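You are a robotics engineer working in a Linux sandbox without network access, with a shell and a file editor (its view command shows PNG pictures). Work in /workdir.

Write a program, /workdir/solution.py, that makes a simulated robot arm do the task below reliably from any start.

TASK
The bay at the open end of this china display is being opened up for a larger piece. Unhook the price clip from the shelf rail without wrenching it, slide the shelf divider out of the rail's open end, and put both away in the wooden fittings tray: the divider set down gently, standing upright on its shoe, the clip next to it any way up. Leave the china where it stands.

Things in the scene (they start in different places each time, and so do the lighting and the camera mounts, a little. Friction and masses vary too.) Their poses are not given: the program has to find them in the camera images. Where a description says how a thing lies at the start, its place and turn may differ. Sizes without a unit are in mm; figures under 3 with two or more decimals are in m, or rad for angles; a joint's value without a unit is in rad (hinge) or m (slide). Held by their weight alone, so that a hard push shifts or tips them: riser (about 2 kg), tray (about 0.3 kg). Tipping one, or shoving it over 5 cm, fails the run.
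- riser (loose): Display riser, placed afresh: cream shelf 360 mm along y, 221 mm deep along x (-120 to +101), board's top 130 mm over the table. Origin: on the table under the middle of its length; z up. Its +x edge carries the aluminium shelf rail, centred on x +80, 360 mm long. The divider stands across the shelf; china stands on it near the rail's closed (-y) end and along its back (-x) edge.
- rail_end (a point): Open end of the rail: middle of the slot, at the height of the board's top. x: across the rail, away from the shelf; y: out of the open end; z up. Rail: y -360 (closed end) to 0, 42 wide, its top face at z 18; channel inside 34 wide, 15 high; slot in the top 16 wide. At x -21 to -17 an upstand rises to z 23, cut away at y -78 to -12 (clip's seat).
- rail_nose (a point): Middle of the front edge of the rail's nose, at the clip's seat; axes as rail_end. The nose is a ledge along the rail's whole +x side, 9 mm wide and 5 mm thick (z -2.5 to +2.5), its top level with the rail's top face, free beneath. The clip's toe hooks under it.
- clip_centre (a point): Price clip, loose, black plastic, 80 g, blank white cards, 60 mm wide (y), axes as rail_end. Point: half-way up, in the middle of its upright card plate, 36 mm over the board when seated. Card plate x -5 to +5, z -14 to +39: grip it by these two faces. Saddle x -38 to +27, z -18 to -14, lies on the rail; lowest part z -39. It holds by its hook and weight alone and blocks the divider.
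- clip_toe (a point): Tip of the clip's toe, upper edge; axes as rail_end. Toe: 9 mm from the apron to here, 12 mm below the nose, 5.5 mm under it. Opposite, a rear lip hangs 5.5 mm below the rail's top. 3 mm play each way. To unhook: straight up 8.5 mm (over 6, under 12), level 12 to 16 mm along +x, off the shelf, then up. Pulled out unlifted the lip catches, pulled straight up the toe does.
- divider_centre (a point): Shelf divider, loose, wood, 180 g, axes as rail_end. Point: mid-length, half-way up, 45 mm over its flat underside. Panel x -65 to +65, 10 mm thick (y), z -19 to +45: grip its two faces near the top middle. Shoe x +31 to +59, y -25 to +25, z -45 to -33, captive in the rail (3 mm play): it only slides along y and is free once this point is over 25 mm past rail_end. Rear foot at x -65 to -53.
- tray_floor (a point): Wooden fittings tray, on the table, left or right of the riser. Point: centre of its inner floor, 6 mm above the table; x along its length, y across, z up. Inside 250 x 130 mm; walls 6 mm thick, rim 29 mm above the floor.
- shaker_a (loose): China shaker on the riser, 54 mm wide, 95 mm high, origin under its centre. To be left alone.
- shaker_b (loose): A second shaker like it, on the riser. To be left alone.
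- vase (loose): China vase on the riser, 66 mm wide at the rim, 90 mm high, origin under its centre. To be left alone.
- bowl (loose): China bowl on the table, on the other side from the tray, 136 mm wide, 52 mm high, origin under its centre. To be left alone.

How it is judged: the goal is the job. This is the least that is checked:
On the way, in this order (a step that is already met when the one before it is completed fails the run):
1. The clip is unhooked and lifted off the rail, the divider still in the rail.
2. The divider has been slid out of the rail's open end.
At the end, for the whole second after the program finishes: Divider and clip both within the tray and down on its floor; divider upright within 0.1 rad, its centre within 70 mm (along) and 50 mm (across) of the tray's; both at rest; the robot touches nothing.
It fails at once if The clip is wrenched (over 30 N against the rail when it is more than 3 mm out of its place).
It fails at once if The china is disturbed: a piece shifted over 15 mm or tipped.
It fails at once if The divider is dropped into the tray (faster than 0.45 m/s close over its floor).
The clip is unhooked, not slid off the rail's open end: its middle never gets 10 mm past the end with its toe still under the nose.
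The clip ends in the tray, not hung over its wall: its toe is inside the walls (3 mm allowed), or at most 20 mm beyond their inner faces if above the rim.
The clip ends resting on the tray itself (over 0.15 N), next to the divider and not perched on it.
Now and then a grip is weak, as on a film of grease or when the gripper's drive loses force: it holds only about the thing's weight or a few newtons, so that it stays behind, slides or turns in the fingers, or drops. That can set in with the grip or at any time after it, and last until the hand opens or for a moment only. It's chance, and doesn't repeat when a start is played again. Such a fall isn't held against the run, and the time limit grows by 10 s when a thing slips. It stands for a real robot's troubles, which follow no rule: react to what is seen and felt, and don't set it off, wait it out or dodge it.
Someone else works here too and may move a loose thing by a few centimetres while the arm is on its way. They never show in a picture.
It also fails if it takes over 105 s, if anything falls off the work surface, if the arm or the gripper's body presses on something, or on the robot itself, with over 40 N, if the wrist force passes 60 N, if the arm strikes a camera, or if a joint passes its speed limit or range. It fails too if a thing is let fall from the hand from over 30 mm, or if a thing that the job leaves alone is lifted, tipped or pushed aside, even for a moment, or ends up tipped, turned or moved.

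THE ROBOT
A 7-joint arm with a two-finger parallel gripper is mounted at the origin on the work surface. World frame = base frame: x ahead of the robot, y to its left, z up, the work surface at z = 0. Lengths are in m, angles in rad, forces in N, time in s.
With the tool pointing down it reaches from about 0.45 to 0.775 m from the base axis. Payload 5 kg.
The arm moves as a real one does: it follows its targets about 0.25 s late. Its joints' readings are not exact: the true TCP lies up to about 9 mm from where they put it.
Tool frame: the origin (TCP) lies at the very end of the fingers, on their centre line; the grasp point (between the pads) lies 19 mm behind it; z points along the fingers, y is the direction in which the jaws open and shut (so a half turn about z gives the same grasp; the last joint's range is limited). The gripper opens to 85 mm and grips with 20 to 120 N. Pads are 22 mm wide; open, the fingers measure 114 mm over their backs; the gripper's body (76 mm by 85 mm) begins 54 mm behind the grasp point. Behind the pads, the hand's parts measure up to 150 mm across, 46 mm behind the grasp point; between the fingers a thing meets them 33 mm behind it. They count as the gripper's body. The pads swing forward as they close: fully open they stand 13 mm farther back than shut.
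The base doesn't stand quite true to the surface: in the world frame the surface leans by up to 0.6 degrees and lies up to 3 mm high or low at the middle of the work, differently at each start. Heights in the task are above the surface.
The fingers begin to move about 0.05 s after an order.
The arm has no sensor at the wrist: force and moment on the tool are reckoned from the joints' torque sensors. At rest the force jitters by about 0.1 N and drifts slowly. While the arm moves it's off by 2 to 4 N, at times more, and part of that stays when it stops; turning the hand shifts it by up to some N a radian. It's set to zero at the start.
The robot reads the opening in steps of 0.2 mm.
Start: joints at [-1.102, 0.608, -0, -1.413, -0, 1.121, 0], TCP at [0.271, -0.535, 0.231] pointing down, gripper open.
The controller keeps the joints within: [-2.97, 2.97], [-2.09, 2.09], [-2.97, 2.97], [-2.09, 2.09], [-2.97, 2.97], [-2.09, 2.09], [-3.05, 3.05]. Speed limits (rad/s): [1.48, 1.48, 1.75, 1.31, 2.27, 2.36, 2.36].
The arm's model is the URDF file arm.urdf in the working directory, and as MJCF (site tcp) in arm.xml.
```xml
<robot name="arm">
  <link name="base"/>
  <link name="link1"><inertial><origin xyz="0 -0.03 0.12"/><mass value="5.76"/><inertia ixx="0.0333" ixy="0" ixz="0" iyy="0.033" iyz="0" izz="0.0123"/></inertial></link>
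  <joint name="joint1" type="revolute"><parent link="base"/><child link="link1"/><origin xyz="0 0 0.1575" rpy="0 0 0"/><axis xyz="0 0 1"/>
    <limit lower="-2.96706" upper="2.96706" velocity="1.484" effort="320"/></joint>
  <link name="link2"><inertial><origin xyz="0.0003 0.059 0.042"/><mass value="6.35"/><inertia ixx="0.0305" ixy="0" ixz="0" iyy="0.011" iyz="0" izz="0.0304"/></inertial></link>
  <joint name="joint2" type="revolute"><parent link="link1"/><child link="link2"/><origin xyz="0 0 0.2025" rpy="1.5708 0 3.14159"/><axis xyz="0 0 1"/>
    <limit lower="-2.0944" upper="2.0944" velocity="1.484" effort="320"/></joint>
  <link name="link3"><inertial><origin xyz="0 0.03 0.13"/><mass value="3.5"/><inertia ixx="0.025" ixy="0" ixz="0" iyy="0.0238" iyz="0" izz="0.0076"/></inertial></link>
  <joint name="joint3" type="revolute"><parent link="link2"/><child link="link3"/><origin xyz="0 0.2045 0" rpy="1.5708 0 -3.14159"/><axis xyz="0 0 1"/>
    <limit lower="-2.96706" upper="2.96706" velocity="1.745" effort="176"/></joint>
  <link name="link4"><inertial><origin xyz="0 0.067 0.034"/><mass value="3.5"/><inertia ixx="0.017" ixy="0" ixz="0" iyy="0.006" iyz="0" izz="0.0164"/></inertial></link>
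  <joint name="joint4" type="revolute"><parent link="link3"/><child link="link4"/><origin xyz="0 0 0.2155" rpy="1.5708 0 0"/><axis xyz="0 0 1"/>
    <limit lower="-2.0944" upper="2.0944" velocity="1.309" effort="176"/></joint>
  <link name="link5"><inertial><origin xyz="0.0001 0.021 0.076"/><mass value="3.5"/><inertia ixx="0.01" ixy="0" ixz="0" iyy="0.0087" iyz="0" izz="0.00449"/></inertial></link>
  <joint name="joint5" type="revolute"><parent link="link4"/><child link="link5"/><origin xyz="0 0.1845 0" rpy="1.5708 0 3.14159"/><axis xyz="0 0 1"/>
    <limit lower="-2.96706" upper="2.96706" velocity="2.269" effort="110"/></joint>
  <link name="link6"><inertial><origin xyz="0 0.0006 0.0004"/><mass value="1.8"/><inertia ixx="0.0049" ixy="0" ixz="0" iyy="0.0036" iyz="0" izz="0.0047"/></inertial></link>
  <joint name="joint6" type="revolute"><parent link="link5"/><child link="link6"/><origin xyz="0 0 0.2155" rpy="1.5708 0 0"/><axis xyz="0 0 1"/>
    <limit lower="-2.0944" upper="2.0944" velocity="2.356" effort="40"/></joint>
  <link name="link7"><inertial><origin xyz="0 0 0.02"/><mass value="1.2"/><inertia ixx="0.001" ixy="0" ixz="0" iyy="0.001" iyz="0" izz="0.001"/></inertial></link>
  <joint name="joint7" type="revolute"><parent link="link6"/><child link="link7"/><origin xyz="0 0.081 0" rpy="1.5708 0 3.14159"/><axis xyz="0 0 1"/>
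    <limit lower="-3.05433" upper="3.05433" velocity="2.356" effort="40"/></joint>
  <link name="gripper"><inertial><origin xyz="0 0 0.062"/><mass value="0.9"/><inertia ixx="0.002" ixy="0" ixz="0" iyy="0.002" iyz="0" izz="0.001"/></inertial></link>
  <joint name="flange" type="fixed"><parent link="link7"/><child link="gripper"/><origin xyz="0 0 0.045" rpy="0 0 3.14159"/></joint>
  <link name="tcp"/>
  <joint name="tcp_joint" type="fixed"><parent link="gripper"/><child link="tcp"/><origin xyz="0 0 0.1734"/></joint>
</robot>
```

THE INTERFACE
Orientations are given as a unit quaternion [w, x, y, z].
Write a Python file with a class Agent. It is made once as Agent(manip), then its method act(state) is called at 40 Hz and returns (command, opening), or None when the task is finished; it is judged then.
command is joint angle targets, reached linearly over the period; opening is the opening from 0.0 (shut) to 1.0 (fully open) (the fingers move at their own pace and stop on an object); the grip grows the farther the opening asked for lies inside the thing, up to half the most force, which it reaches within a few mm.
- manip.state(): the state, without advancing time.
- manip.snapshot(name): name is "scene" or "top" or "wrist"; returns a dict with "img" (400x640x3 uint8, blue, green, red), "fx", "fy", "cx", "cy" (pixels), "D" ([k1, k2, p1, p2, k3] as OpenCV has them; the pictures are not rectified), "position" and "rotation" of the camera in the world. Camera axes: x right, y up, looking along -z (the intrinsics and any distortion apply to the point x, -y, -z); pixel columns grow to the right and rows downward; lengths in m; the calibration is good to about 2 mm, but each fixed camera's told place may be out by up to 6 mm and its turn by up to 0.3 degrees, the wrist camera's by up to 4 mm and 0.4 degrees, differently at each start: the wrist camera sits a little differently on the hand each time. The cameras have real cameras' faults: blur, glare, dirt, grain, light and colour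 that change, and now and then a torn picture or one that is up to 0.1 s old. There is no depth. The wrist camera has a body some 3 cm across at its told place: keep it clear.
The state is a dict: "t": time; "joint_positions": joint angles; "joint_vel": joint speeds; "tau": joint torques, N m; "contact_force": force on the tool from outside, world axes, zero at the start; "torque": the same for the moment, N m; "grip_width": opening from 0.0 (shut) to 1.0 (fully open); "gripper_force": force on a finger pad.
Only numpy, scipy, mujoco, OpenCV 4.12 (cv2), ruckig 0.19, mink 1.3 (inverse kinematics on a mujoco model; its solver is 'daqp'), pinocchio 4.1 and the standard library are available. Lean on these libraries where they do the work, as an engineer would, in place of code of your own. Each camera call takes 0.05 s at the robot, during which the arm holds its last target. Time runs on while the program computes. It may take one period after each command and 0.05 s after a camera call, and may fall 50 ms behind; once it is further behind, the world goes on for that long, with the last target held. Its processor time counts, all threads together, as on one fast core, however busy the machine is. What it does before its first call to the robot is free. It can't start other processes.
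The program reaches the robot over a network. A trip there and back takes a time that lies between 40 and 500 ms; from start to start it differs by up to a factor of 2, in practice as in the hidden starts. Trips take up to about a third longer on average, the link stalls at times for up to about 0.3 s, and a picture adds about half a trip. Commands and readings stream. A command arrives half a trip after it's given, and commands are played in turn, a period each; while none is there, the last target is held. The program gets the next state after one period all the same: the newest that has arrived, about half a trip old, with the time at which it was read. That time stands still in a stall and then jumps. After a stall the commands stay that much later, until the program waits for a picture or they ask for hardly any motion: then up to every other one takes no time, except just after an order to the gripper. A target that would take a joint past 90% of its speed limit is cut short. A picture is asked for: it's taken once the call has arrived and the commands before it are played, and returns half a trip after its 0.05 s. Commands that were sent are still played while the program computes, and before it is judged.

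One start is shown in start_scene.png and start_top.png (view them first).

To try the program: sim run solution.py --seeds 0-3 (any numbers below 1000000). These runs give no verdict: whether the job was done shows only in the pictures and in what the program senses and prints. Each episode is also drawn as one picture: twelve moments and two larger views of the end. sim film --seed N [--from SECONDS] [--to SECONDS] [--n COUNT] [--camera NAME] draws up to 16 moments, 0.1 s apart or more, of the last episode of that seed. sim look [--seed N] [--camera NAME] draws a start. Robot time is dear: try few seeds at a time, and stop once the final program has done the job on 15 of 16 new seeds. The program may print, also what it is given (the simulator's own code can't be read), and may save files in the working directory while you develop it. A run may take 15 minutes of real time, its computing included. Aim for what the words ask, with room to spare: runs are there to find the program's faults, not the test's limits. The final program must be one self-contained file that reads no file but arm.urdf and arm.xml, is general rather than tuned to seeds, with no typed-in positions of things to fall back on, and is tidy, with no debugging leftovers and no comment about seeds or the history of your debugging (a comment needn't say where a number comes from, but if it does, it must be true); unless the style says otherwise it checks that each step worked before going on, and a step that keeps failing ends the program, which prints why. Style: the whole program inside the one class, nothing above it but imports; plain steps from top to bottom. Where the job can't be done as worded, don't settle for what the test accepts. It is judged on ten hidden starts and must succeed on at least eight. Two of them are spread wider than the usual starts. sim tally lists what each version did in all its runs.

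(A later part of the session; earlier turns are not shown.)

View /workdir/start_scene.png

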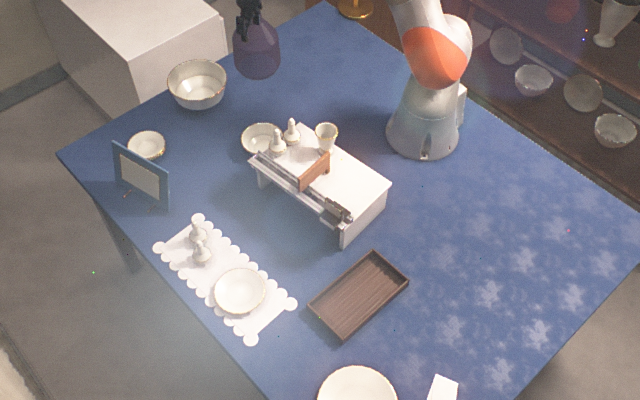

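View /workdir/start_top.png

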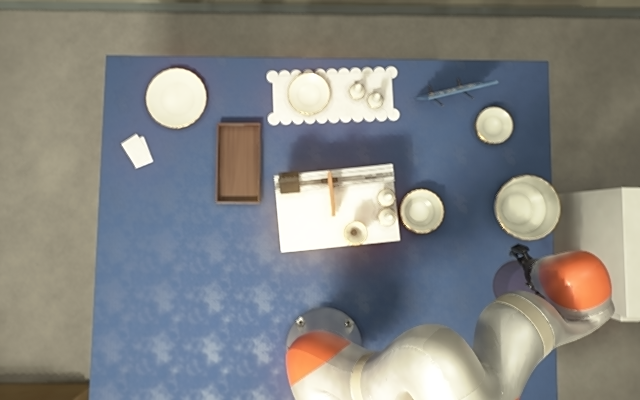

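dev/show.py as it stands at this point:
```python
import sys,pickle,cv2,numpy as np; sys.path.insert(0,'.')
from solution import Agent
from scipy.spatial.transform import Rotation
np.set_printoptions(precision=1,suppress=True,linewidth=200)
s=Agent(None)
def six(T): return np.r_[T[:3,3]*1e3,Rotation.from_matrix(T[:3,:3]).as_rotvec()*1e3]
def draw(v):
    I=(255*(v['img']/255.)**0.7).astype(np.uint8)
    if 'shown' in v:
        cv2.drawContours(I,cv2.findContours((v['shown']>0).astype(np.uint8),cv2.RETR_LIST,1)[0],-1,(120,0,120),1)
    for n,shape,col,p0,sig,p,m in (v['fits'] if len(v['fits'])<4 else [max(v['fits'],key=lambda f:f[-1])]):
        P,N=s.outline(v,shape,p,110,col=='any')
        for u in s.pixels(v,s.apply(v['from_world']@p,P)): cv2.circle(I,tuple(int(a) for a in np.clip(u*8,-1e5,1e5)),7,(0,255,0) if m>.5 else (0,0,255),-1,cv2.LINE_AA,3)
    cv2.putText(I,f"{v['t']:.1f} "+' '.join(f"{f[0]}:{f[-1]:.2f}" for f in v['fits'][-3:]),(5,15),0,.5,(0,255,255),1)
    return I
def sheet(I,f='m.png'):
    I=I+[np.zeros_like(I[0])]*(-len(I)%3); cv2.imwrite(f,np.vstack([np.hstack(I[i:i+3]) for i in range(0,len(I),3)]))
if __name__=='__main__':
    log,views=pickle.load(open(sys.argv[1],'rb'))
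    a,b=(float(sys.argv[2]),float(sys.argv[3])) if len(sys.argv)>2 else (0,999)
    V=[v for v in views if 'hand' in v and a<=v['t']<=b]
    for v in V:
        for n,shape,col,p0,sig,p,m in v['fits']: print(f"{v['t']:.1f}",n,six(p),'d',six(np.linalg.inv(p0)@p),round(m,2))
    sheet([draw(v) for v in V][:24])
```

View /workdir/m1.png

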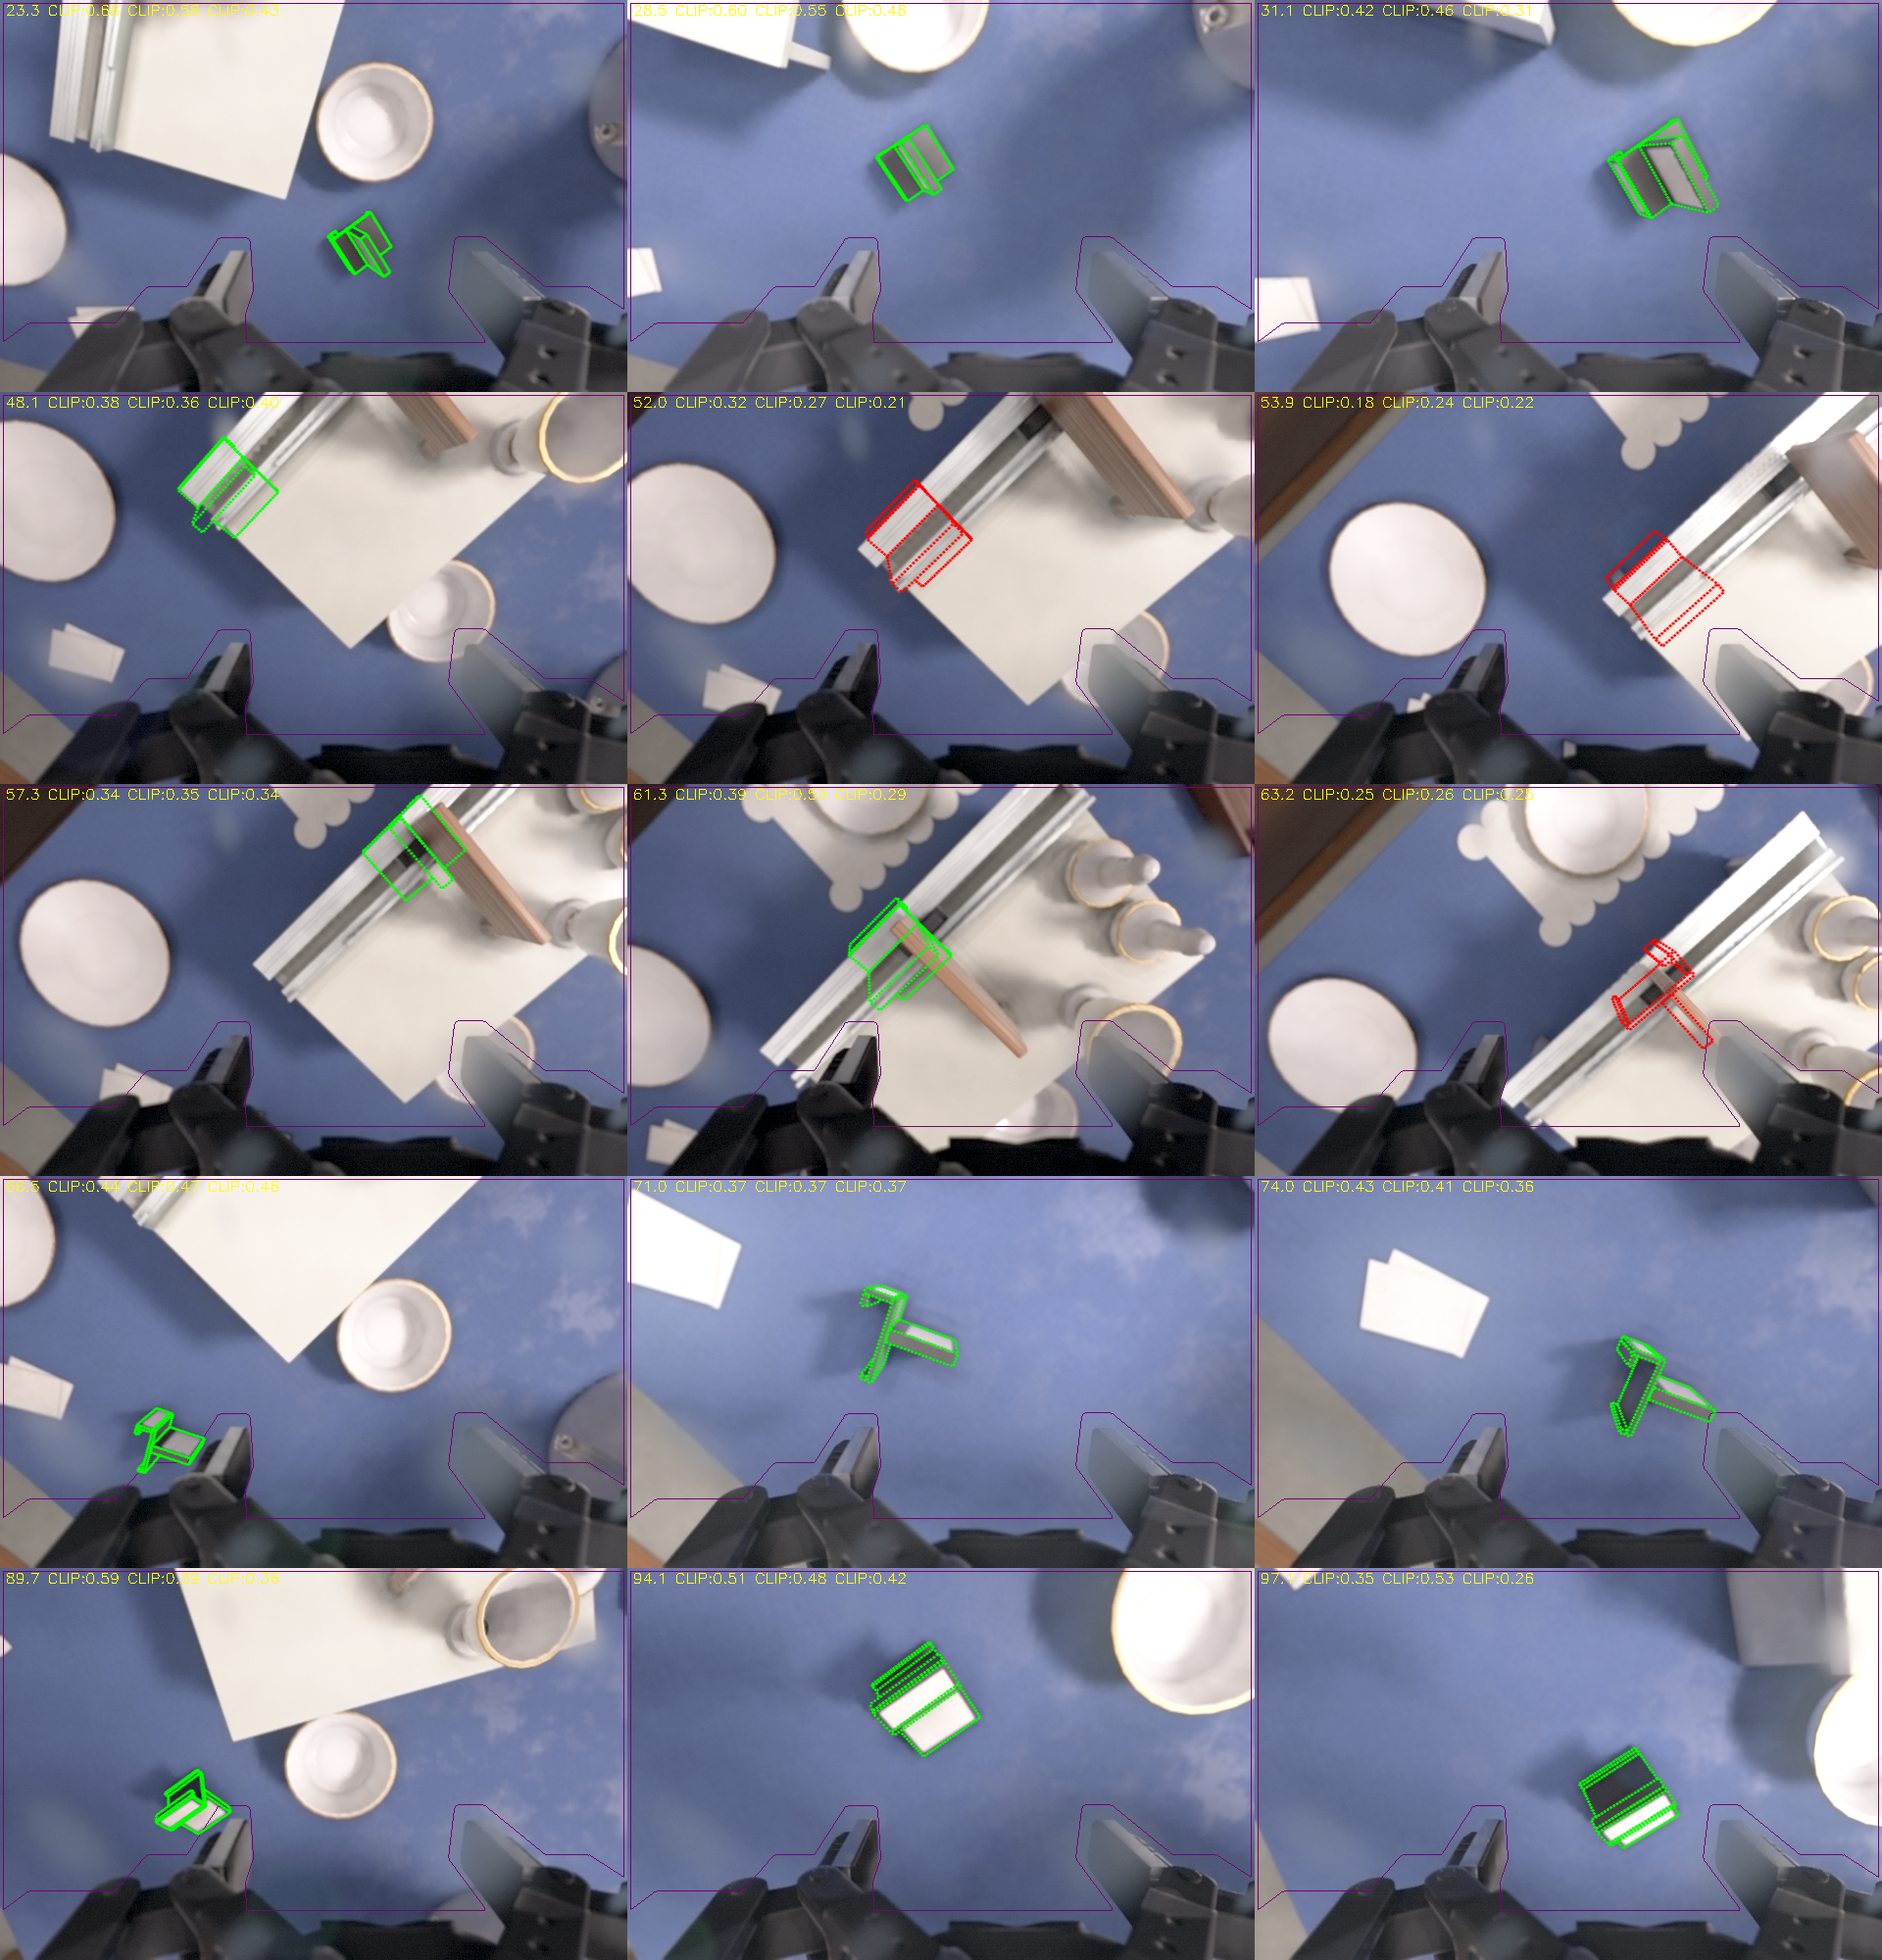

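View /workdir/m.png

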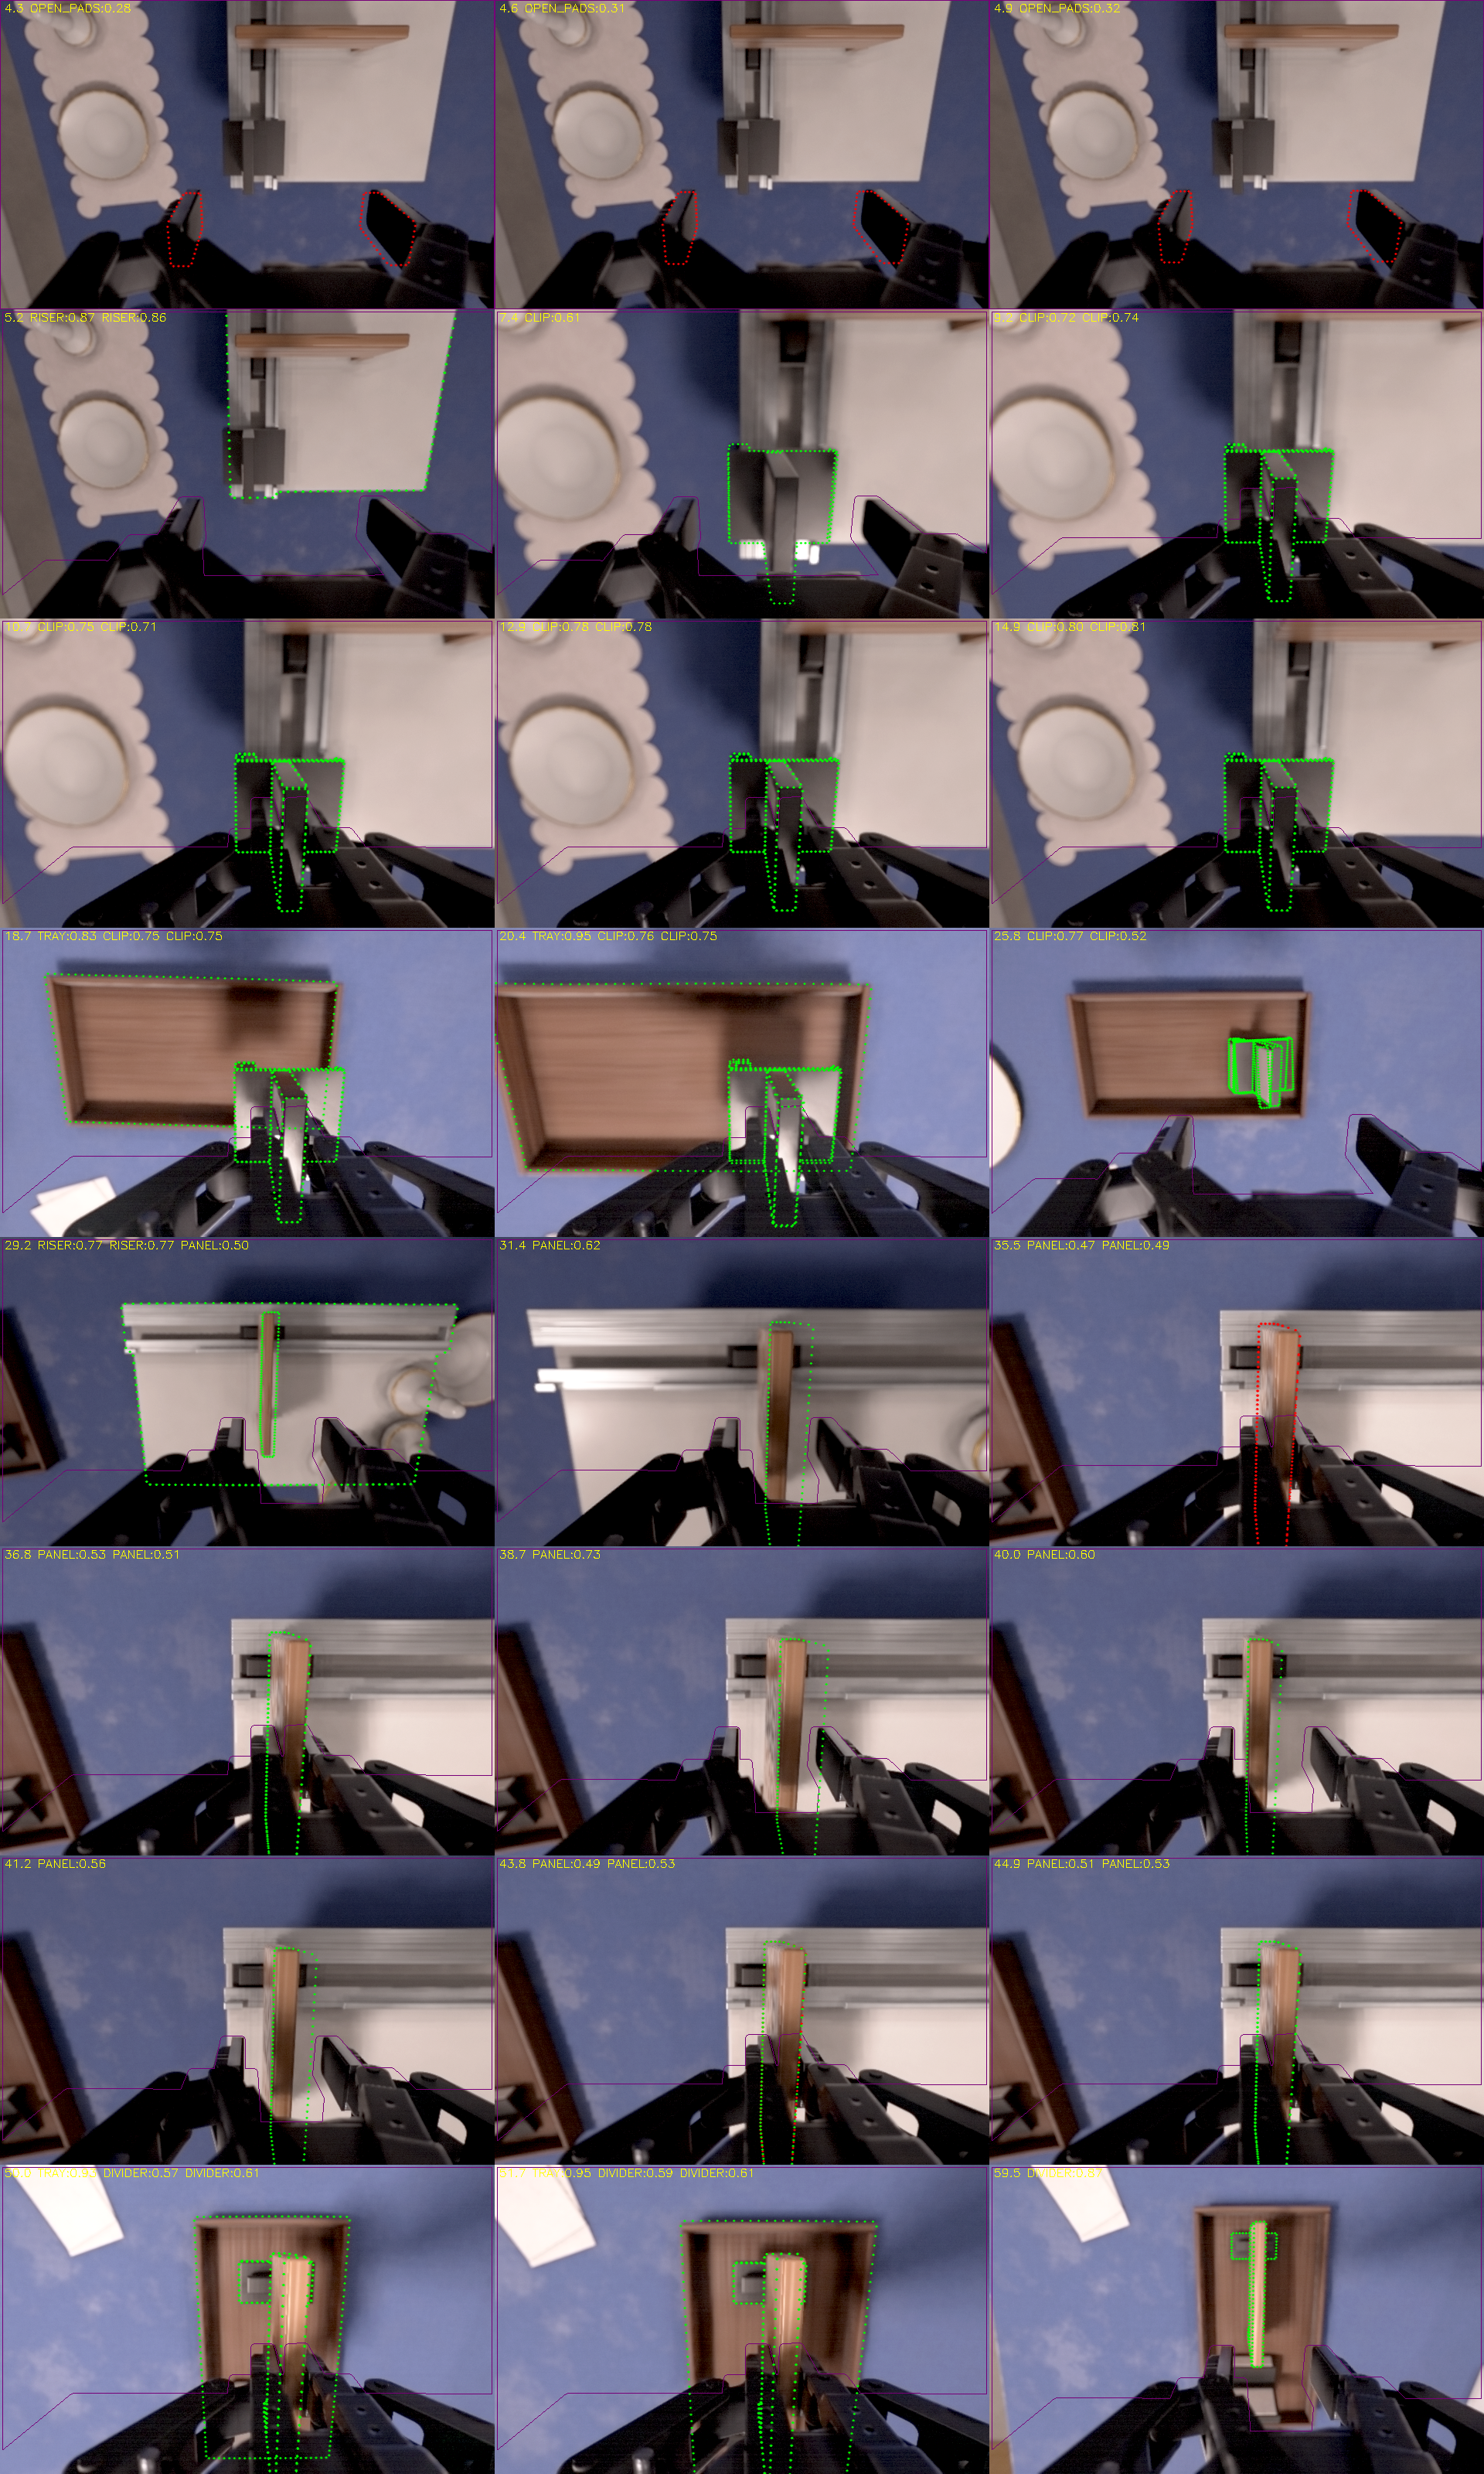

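```bash
cd /workdir; cat > dev/t4.py <<'E'
import sys,glob,itertools; sys.path.insert(0,'dev')
from show import *
inv=np.linalg.inv; I=[]
PADS=np.array([[-10, 10, 42.5, 51, -45, -13], [-10, 10, -51, -42.5, -45, -13]]) / 1000
for f in sorted(glob.glob('data/r_*')):
    log,views=pickle.load(open(f,'rb')); V=[v for v in views if 'hand' in v]
    mount=inv(V[0]['hand'])@s.camera_pose(V[0]); print(f)
    W=[v for v in V if (v['shown'][300,330]>0 and v['shown'][290,440]>0 and v['shown'][290,275]>0)]
    for k,v in enumerate(W[:1]+W[3:6]):
        v['from_world']=inv(s.camera_pose(v)); v['shown'][:]=0; v['shown'][:int(sys.argv[1])]=1
        grid=np.arange(-0.006,0.0061,0.001)
        G=[s.search(v,PADS,'black',v['hand']@s.frame(z=z),0.001,x=grid,y=grid)[0] for z in (-.004,-.002,0,.002,.004)]
        p,m=s.best_fit(v,PADS,'black',G,(0.002,0.002,0.002,0,0,0),4)
        print('  ',round(v['t']),six(inv(v['hand'])@p)[:3],round(m,2))
        v['fits']=[('',PADS,0,0,0,p,m)]
        if k==0: I.append(cv2.resize(draw(v)[230:370,180:600],None,fx=1.5,fy=1.5))
sheet(I)
E
python dev/t4.py 305
```

View /workdir/m.png

```bash
cd /workdir; cat > dev/t5.py <<'E'
import sys,glob,itertools; sys.path.insert(0,'dev')
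from show import *
inv=np.linalg.inv; I=[]
for f in ['data/r_1799217906_4144.pkl','data/r_1799218569_4051.pkl','data/r_1799219301_4048.pkl','data/r_1799219308_4073.pkl','data/r_1799219317_4068.pkl']:
    log,views=pickle.load(open(f,'rb')); V=[v for v in views if 'hand' in v and any(x[0]=='PANEL' for x in v['fits'])]; print(f)
    ref=[x for x in V[0]['fits'] if x[0]=='PANEL'][0][5]; rail=V[0]['fits'][0][5]; y=(inv(rail)@ref)[1,3]
    for k,v in enumerate(V):
        if v['shown'][300,365]==0 and k>0: break
        o=[]
        for col in ('wood','warm','any'):
          for dy in (-.008,0.005):
            g=rail@s.frame(-.045,y+dy,.045)
            p,_=s.search(v,s.PANEL,col,g,0.002 if k==0 else 0.001,y=np.arange(-.024,.0241,.001))
            p,m=s.fit(v,s.PANEL,col,p,(0.003, 0.003, 0.002, 0, 0, 0.01), reach=4); o+=[(inv(rail)@p)[1,3]*1e3,m*100]
        print(np.array(o),six(inv(rail)@p))
        v['fits']=[('',s.PANEL,'any',0,0,p,m)]
        if k==1: 
            I.append(cv2.resize(draw(v)[90:290,280:480],None,fx=3,fy=3,interpolation=2))
I.append(cv2.resize(v['img'][90:290,280:480],None,fx=3,fy=3,interpolation=2))
sheet(I,'m1.png')
E
python dev/t5.py
```

View /workdir/m1.png

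```text
data/r_1799217906_4144.pkl
   5 [-5.1 -2.2 -8.1] 0.65
   9 [-3.4  0.9 -3.6] 0.66
   29 [-8.  6.  8.] 0.62
data/r_1799218452_4048.pkl
   5 [-8.8  3.5  5. ] 0.77
   5 [-8.8  3.5  5.1] 0.77
   7 [ 0.3 -0.3 -2.9] 0.59
   9 [-4.4 -1.7  4.1] 0.54
data/r_1799218542_4101.pkl
   5 [-1.4 -3.1 -2.3] 0.57
   5 [-1.4 -3.1 -2.2] 0.57
   7 [ 0.7 -3.  -1.7] 0.45
   9 [-2.4 -3.1 -3.2] 0.66
data/r_1799218569_4051.pkl
   5 [-4.6  0.4 -1. ] 0.69
   6 [-4.6  0.4 -1. ] 0.69
   8 [-3.7  0.3 -1.9] 0.72
   28 [-3.4  0.4 -0.4] 0.56
data/r_1799218692_4073.pkl
   4 [ 0.7 -0.2  1.9] 0.63
   5 [-2.8 -3.3 -4.9] 0.66
   8 [-2.8 -3.7 -6.7] 0.54
data/r_1799219153_4342.pkl
Traceback (most recent call last):
  File "/workdir/dev/t4.py", line 8, in <module>
    W=[v for v in V if (v['shown'][300,330]>0 and v['shown'][290,440]>0 and v['shown'][290,275]>0)]
                        ~^^^^^^^^^
KeyError: 'shown'
```

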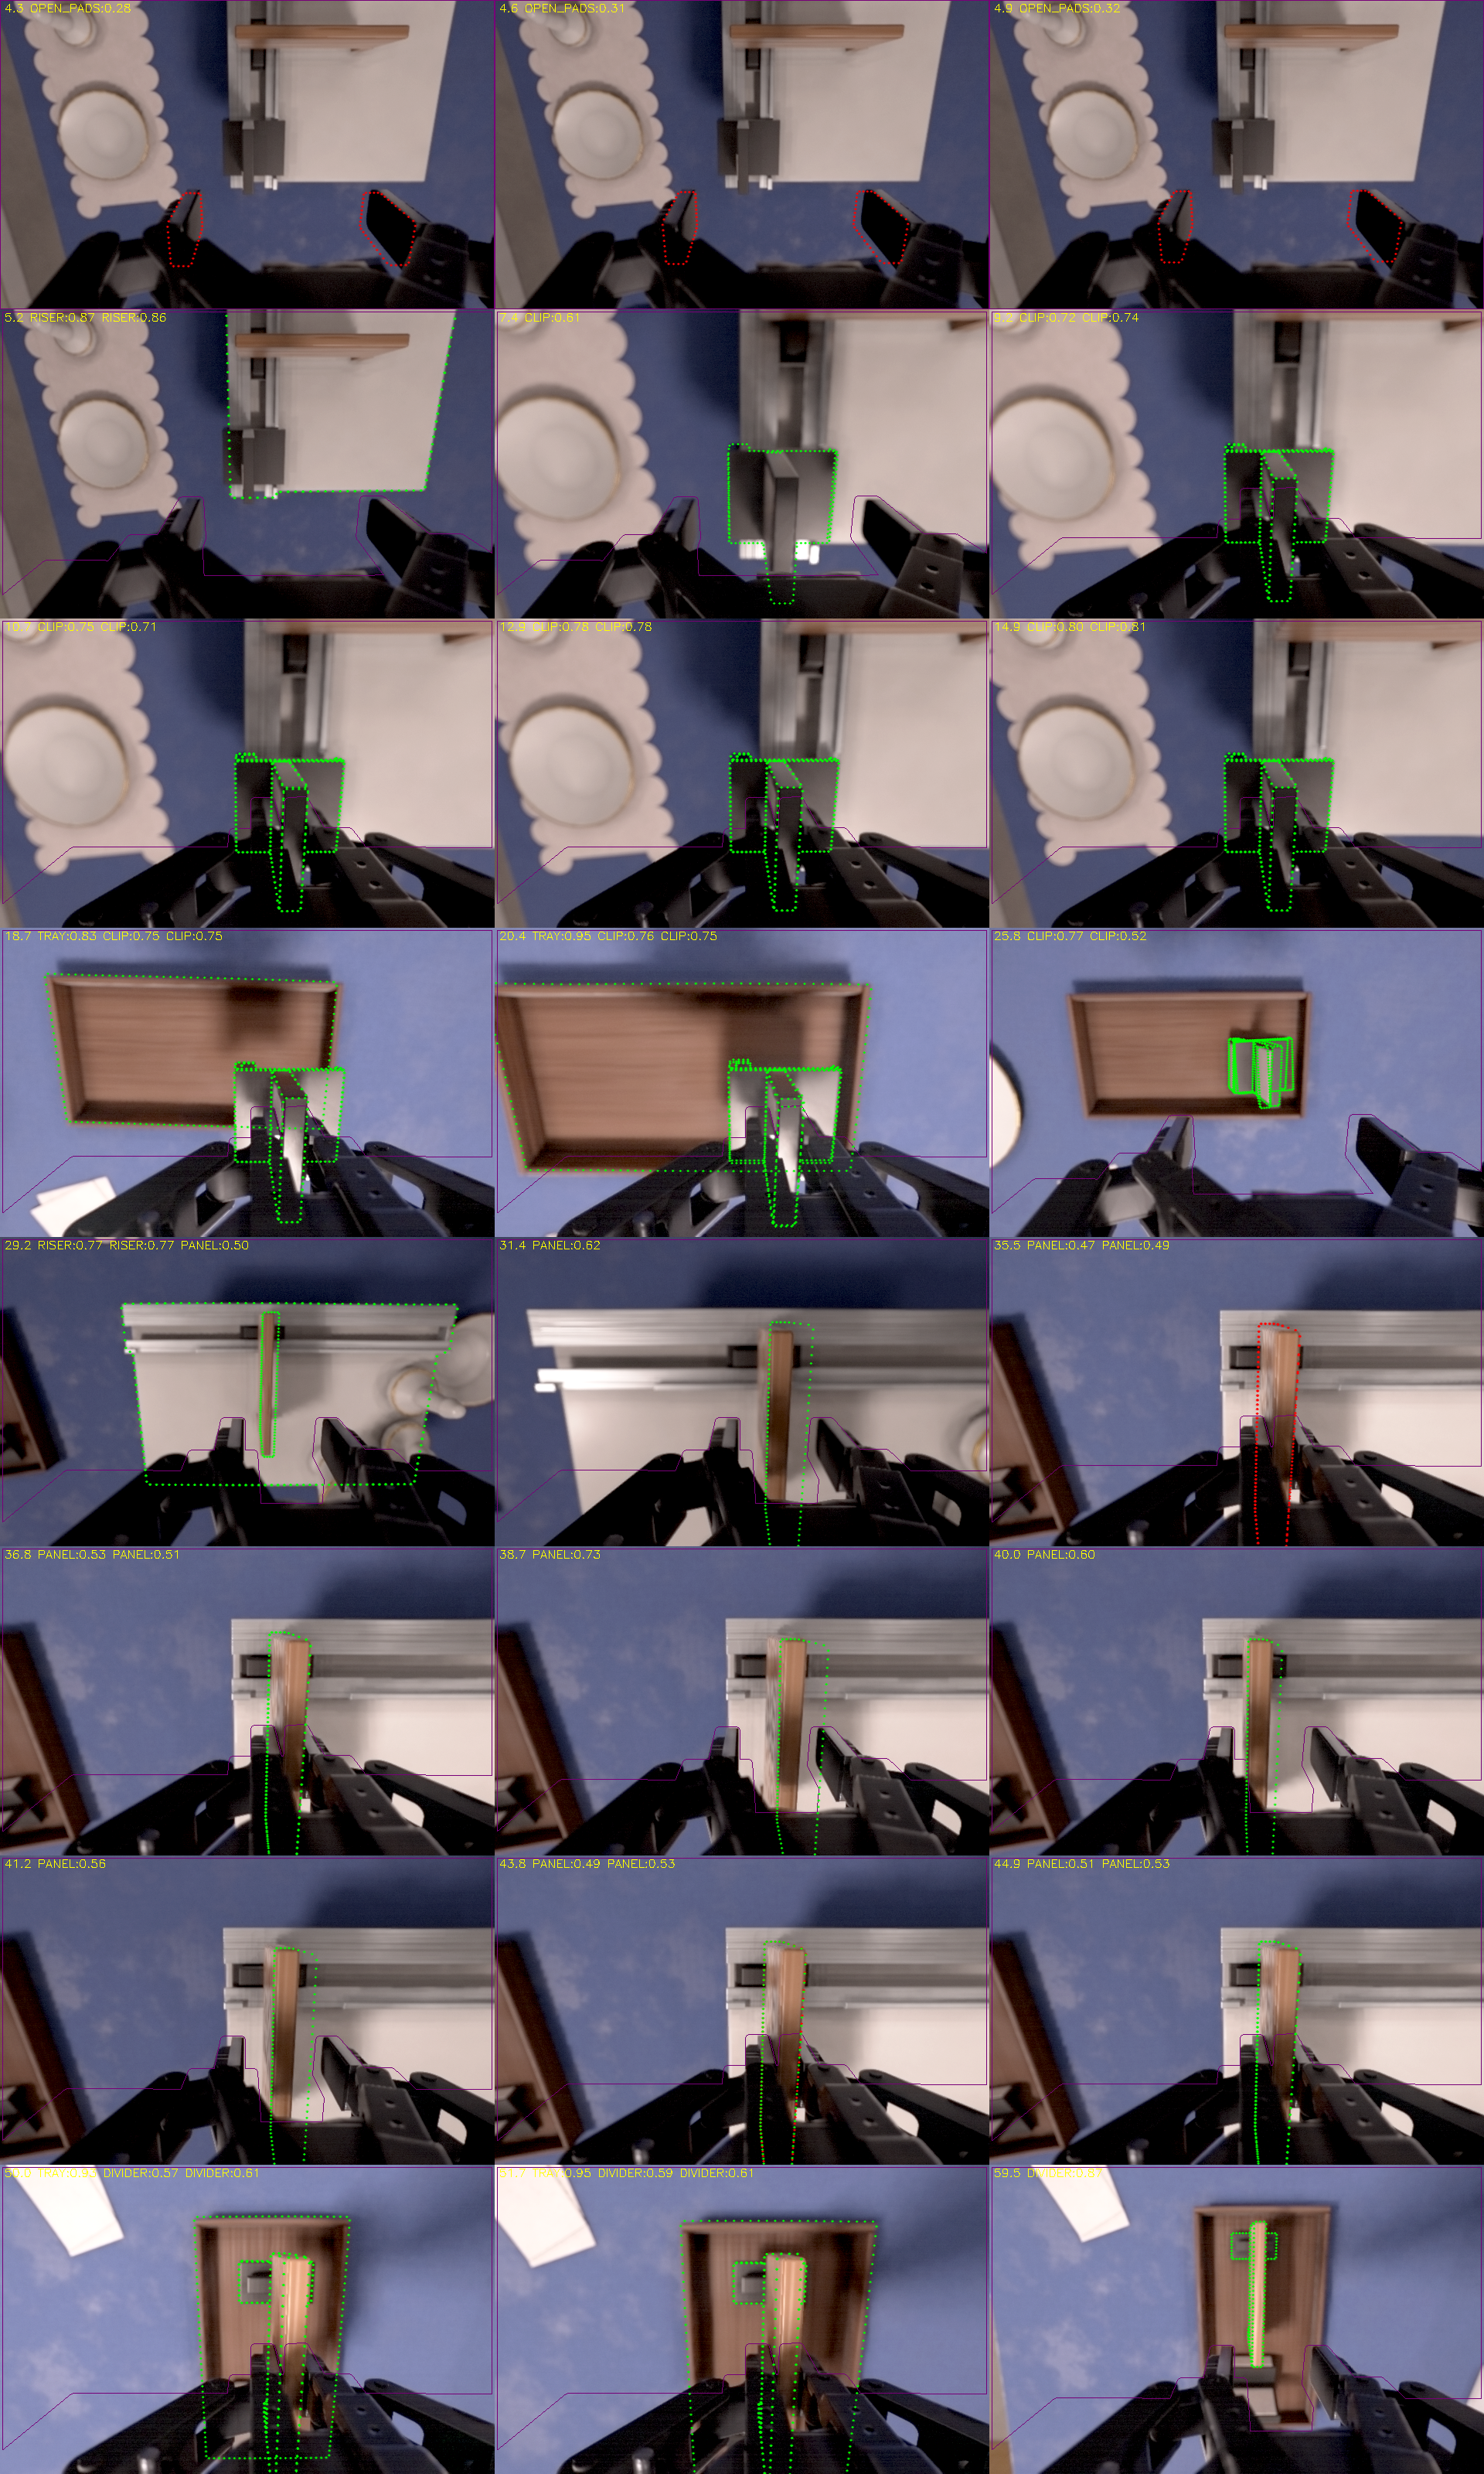

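```text
data/r_1799217906_4144.pkl
[-157.    89.2 -157.    89.2 -157.    95.1 -157.    95.1 -156.9  100.  -156.9  100. ] [ -46.  -156.9   42.2    0.     0.    -4.9]
[-158.5   76.8 -158.5   76.8 -158.4   75.3 -158.4   75.3 -158.6   92.3 -158.6   92.3] [ -46.5 -158.6   38.8    0.     0.     1.5]
data/r_1799218569_4051.pkl
[-177.3   84.8 -177.3   84.8 -177.    83.4 -177.    83.4 -177.1   90.8 -177.1   90.8] [ -44.8 -177.1   41.1    0.     0.    -0.9]
[-175.3   49.5 -175.3   49.5 -175.2   60.6 -175.2   60.6 -177.    77.8 -177.    77.8] [ -45.9 -177.    39.2    0.     0.     3.8]
data/r_1799219301_4048.pkl
[-213.6   46.9 -213.6   46.9 -218.9   91.6 -218.9   91.6 -219.1   83.7 -219.1   83.7] [ -46.8 -219.1   39.5    0.     0.     6.4]
[-227.5   68.4 -227.5   68.4 -216.6   51.4 -216.6   51.4 -219.    79.4 -219.    79.4] [ -46.1 -219.    38.3    0.     0.     3. ]
[-221.3   54.8 -218.1   53.3 -217.    48.8 -217.    48.8 -218.2   80.2 -218.2   80.2] [ -46.1 -218.2   38.8    0.     0.    -3.6]
[-225.2   60.4 -225.2   60.4 -225.2   56.  -225.2   56.  -218.6   79.5 -218.6   79.5] [ -46.1 -218.6   38.6    0.     0.     0.3]
data/r_1799219308_4073.pkl
[-183.6   49.1 -183.6   49.1 -183.8   47.9 -183.8   47.9 -184.6   83.  -184.6   83. ] [ -46.  -184.6   40.     0.     0.     0.8]
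[-193.9   70.8 -193.9   70.8 -194.1   73.1 -194.1   73.1 -185.5   90.6 -185.5   90.6] [ -45.5 -185.5   37.8    0.     0.     0.3]
[-187.6   58.5 -183.9   48.8 -183.6   56.2 -183.6   55.  -184.8   84.6 -184.8   84.6] [ -45.7 -184.8   38.4    0.     0.    -3.9]
[-191.3   64.5 -191.3   64.5 -191.4   64.2 -191.4   64.2 -185.1   88.4 -185.1   88.4] [ -45.7 -185.1   38.5    0.     0.    -0.6]
data/r_1799219317_4068.pkl
[-155.1   57.2 -155.1   57.2 -151.5   50.3 -151.5   50.3 -151.6   71.6 -151.6   71.6] [ -45.4 -151.6   41.3    0.     0.    -3.6]
[-158.5   62.6 -158.5   62.6 -150.8   52.5 -150.8   52.5 -152.3   80.3 -152.3   80.3] [ -46.2 -152.3   39.     0.     0.     0. ]
```

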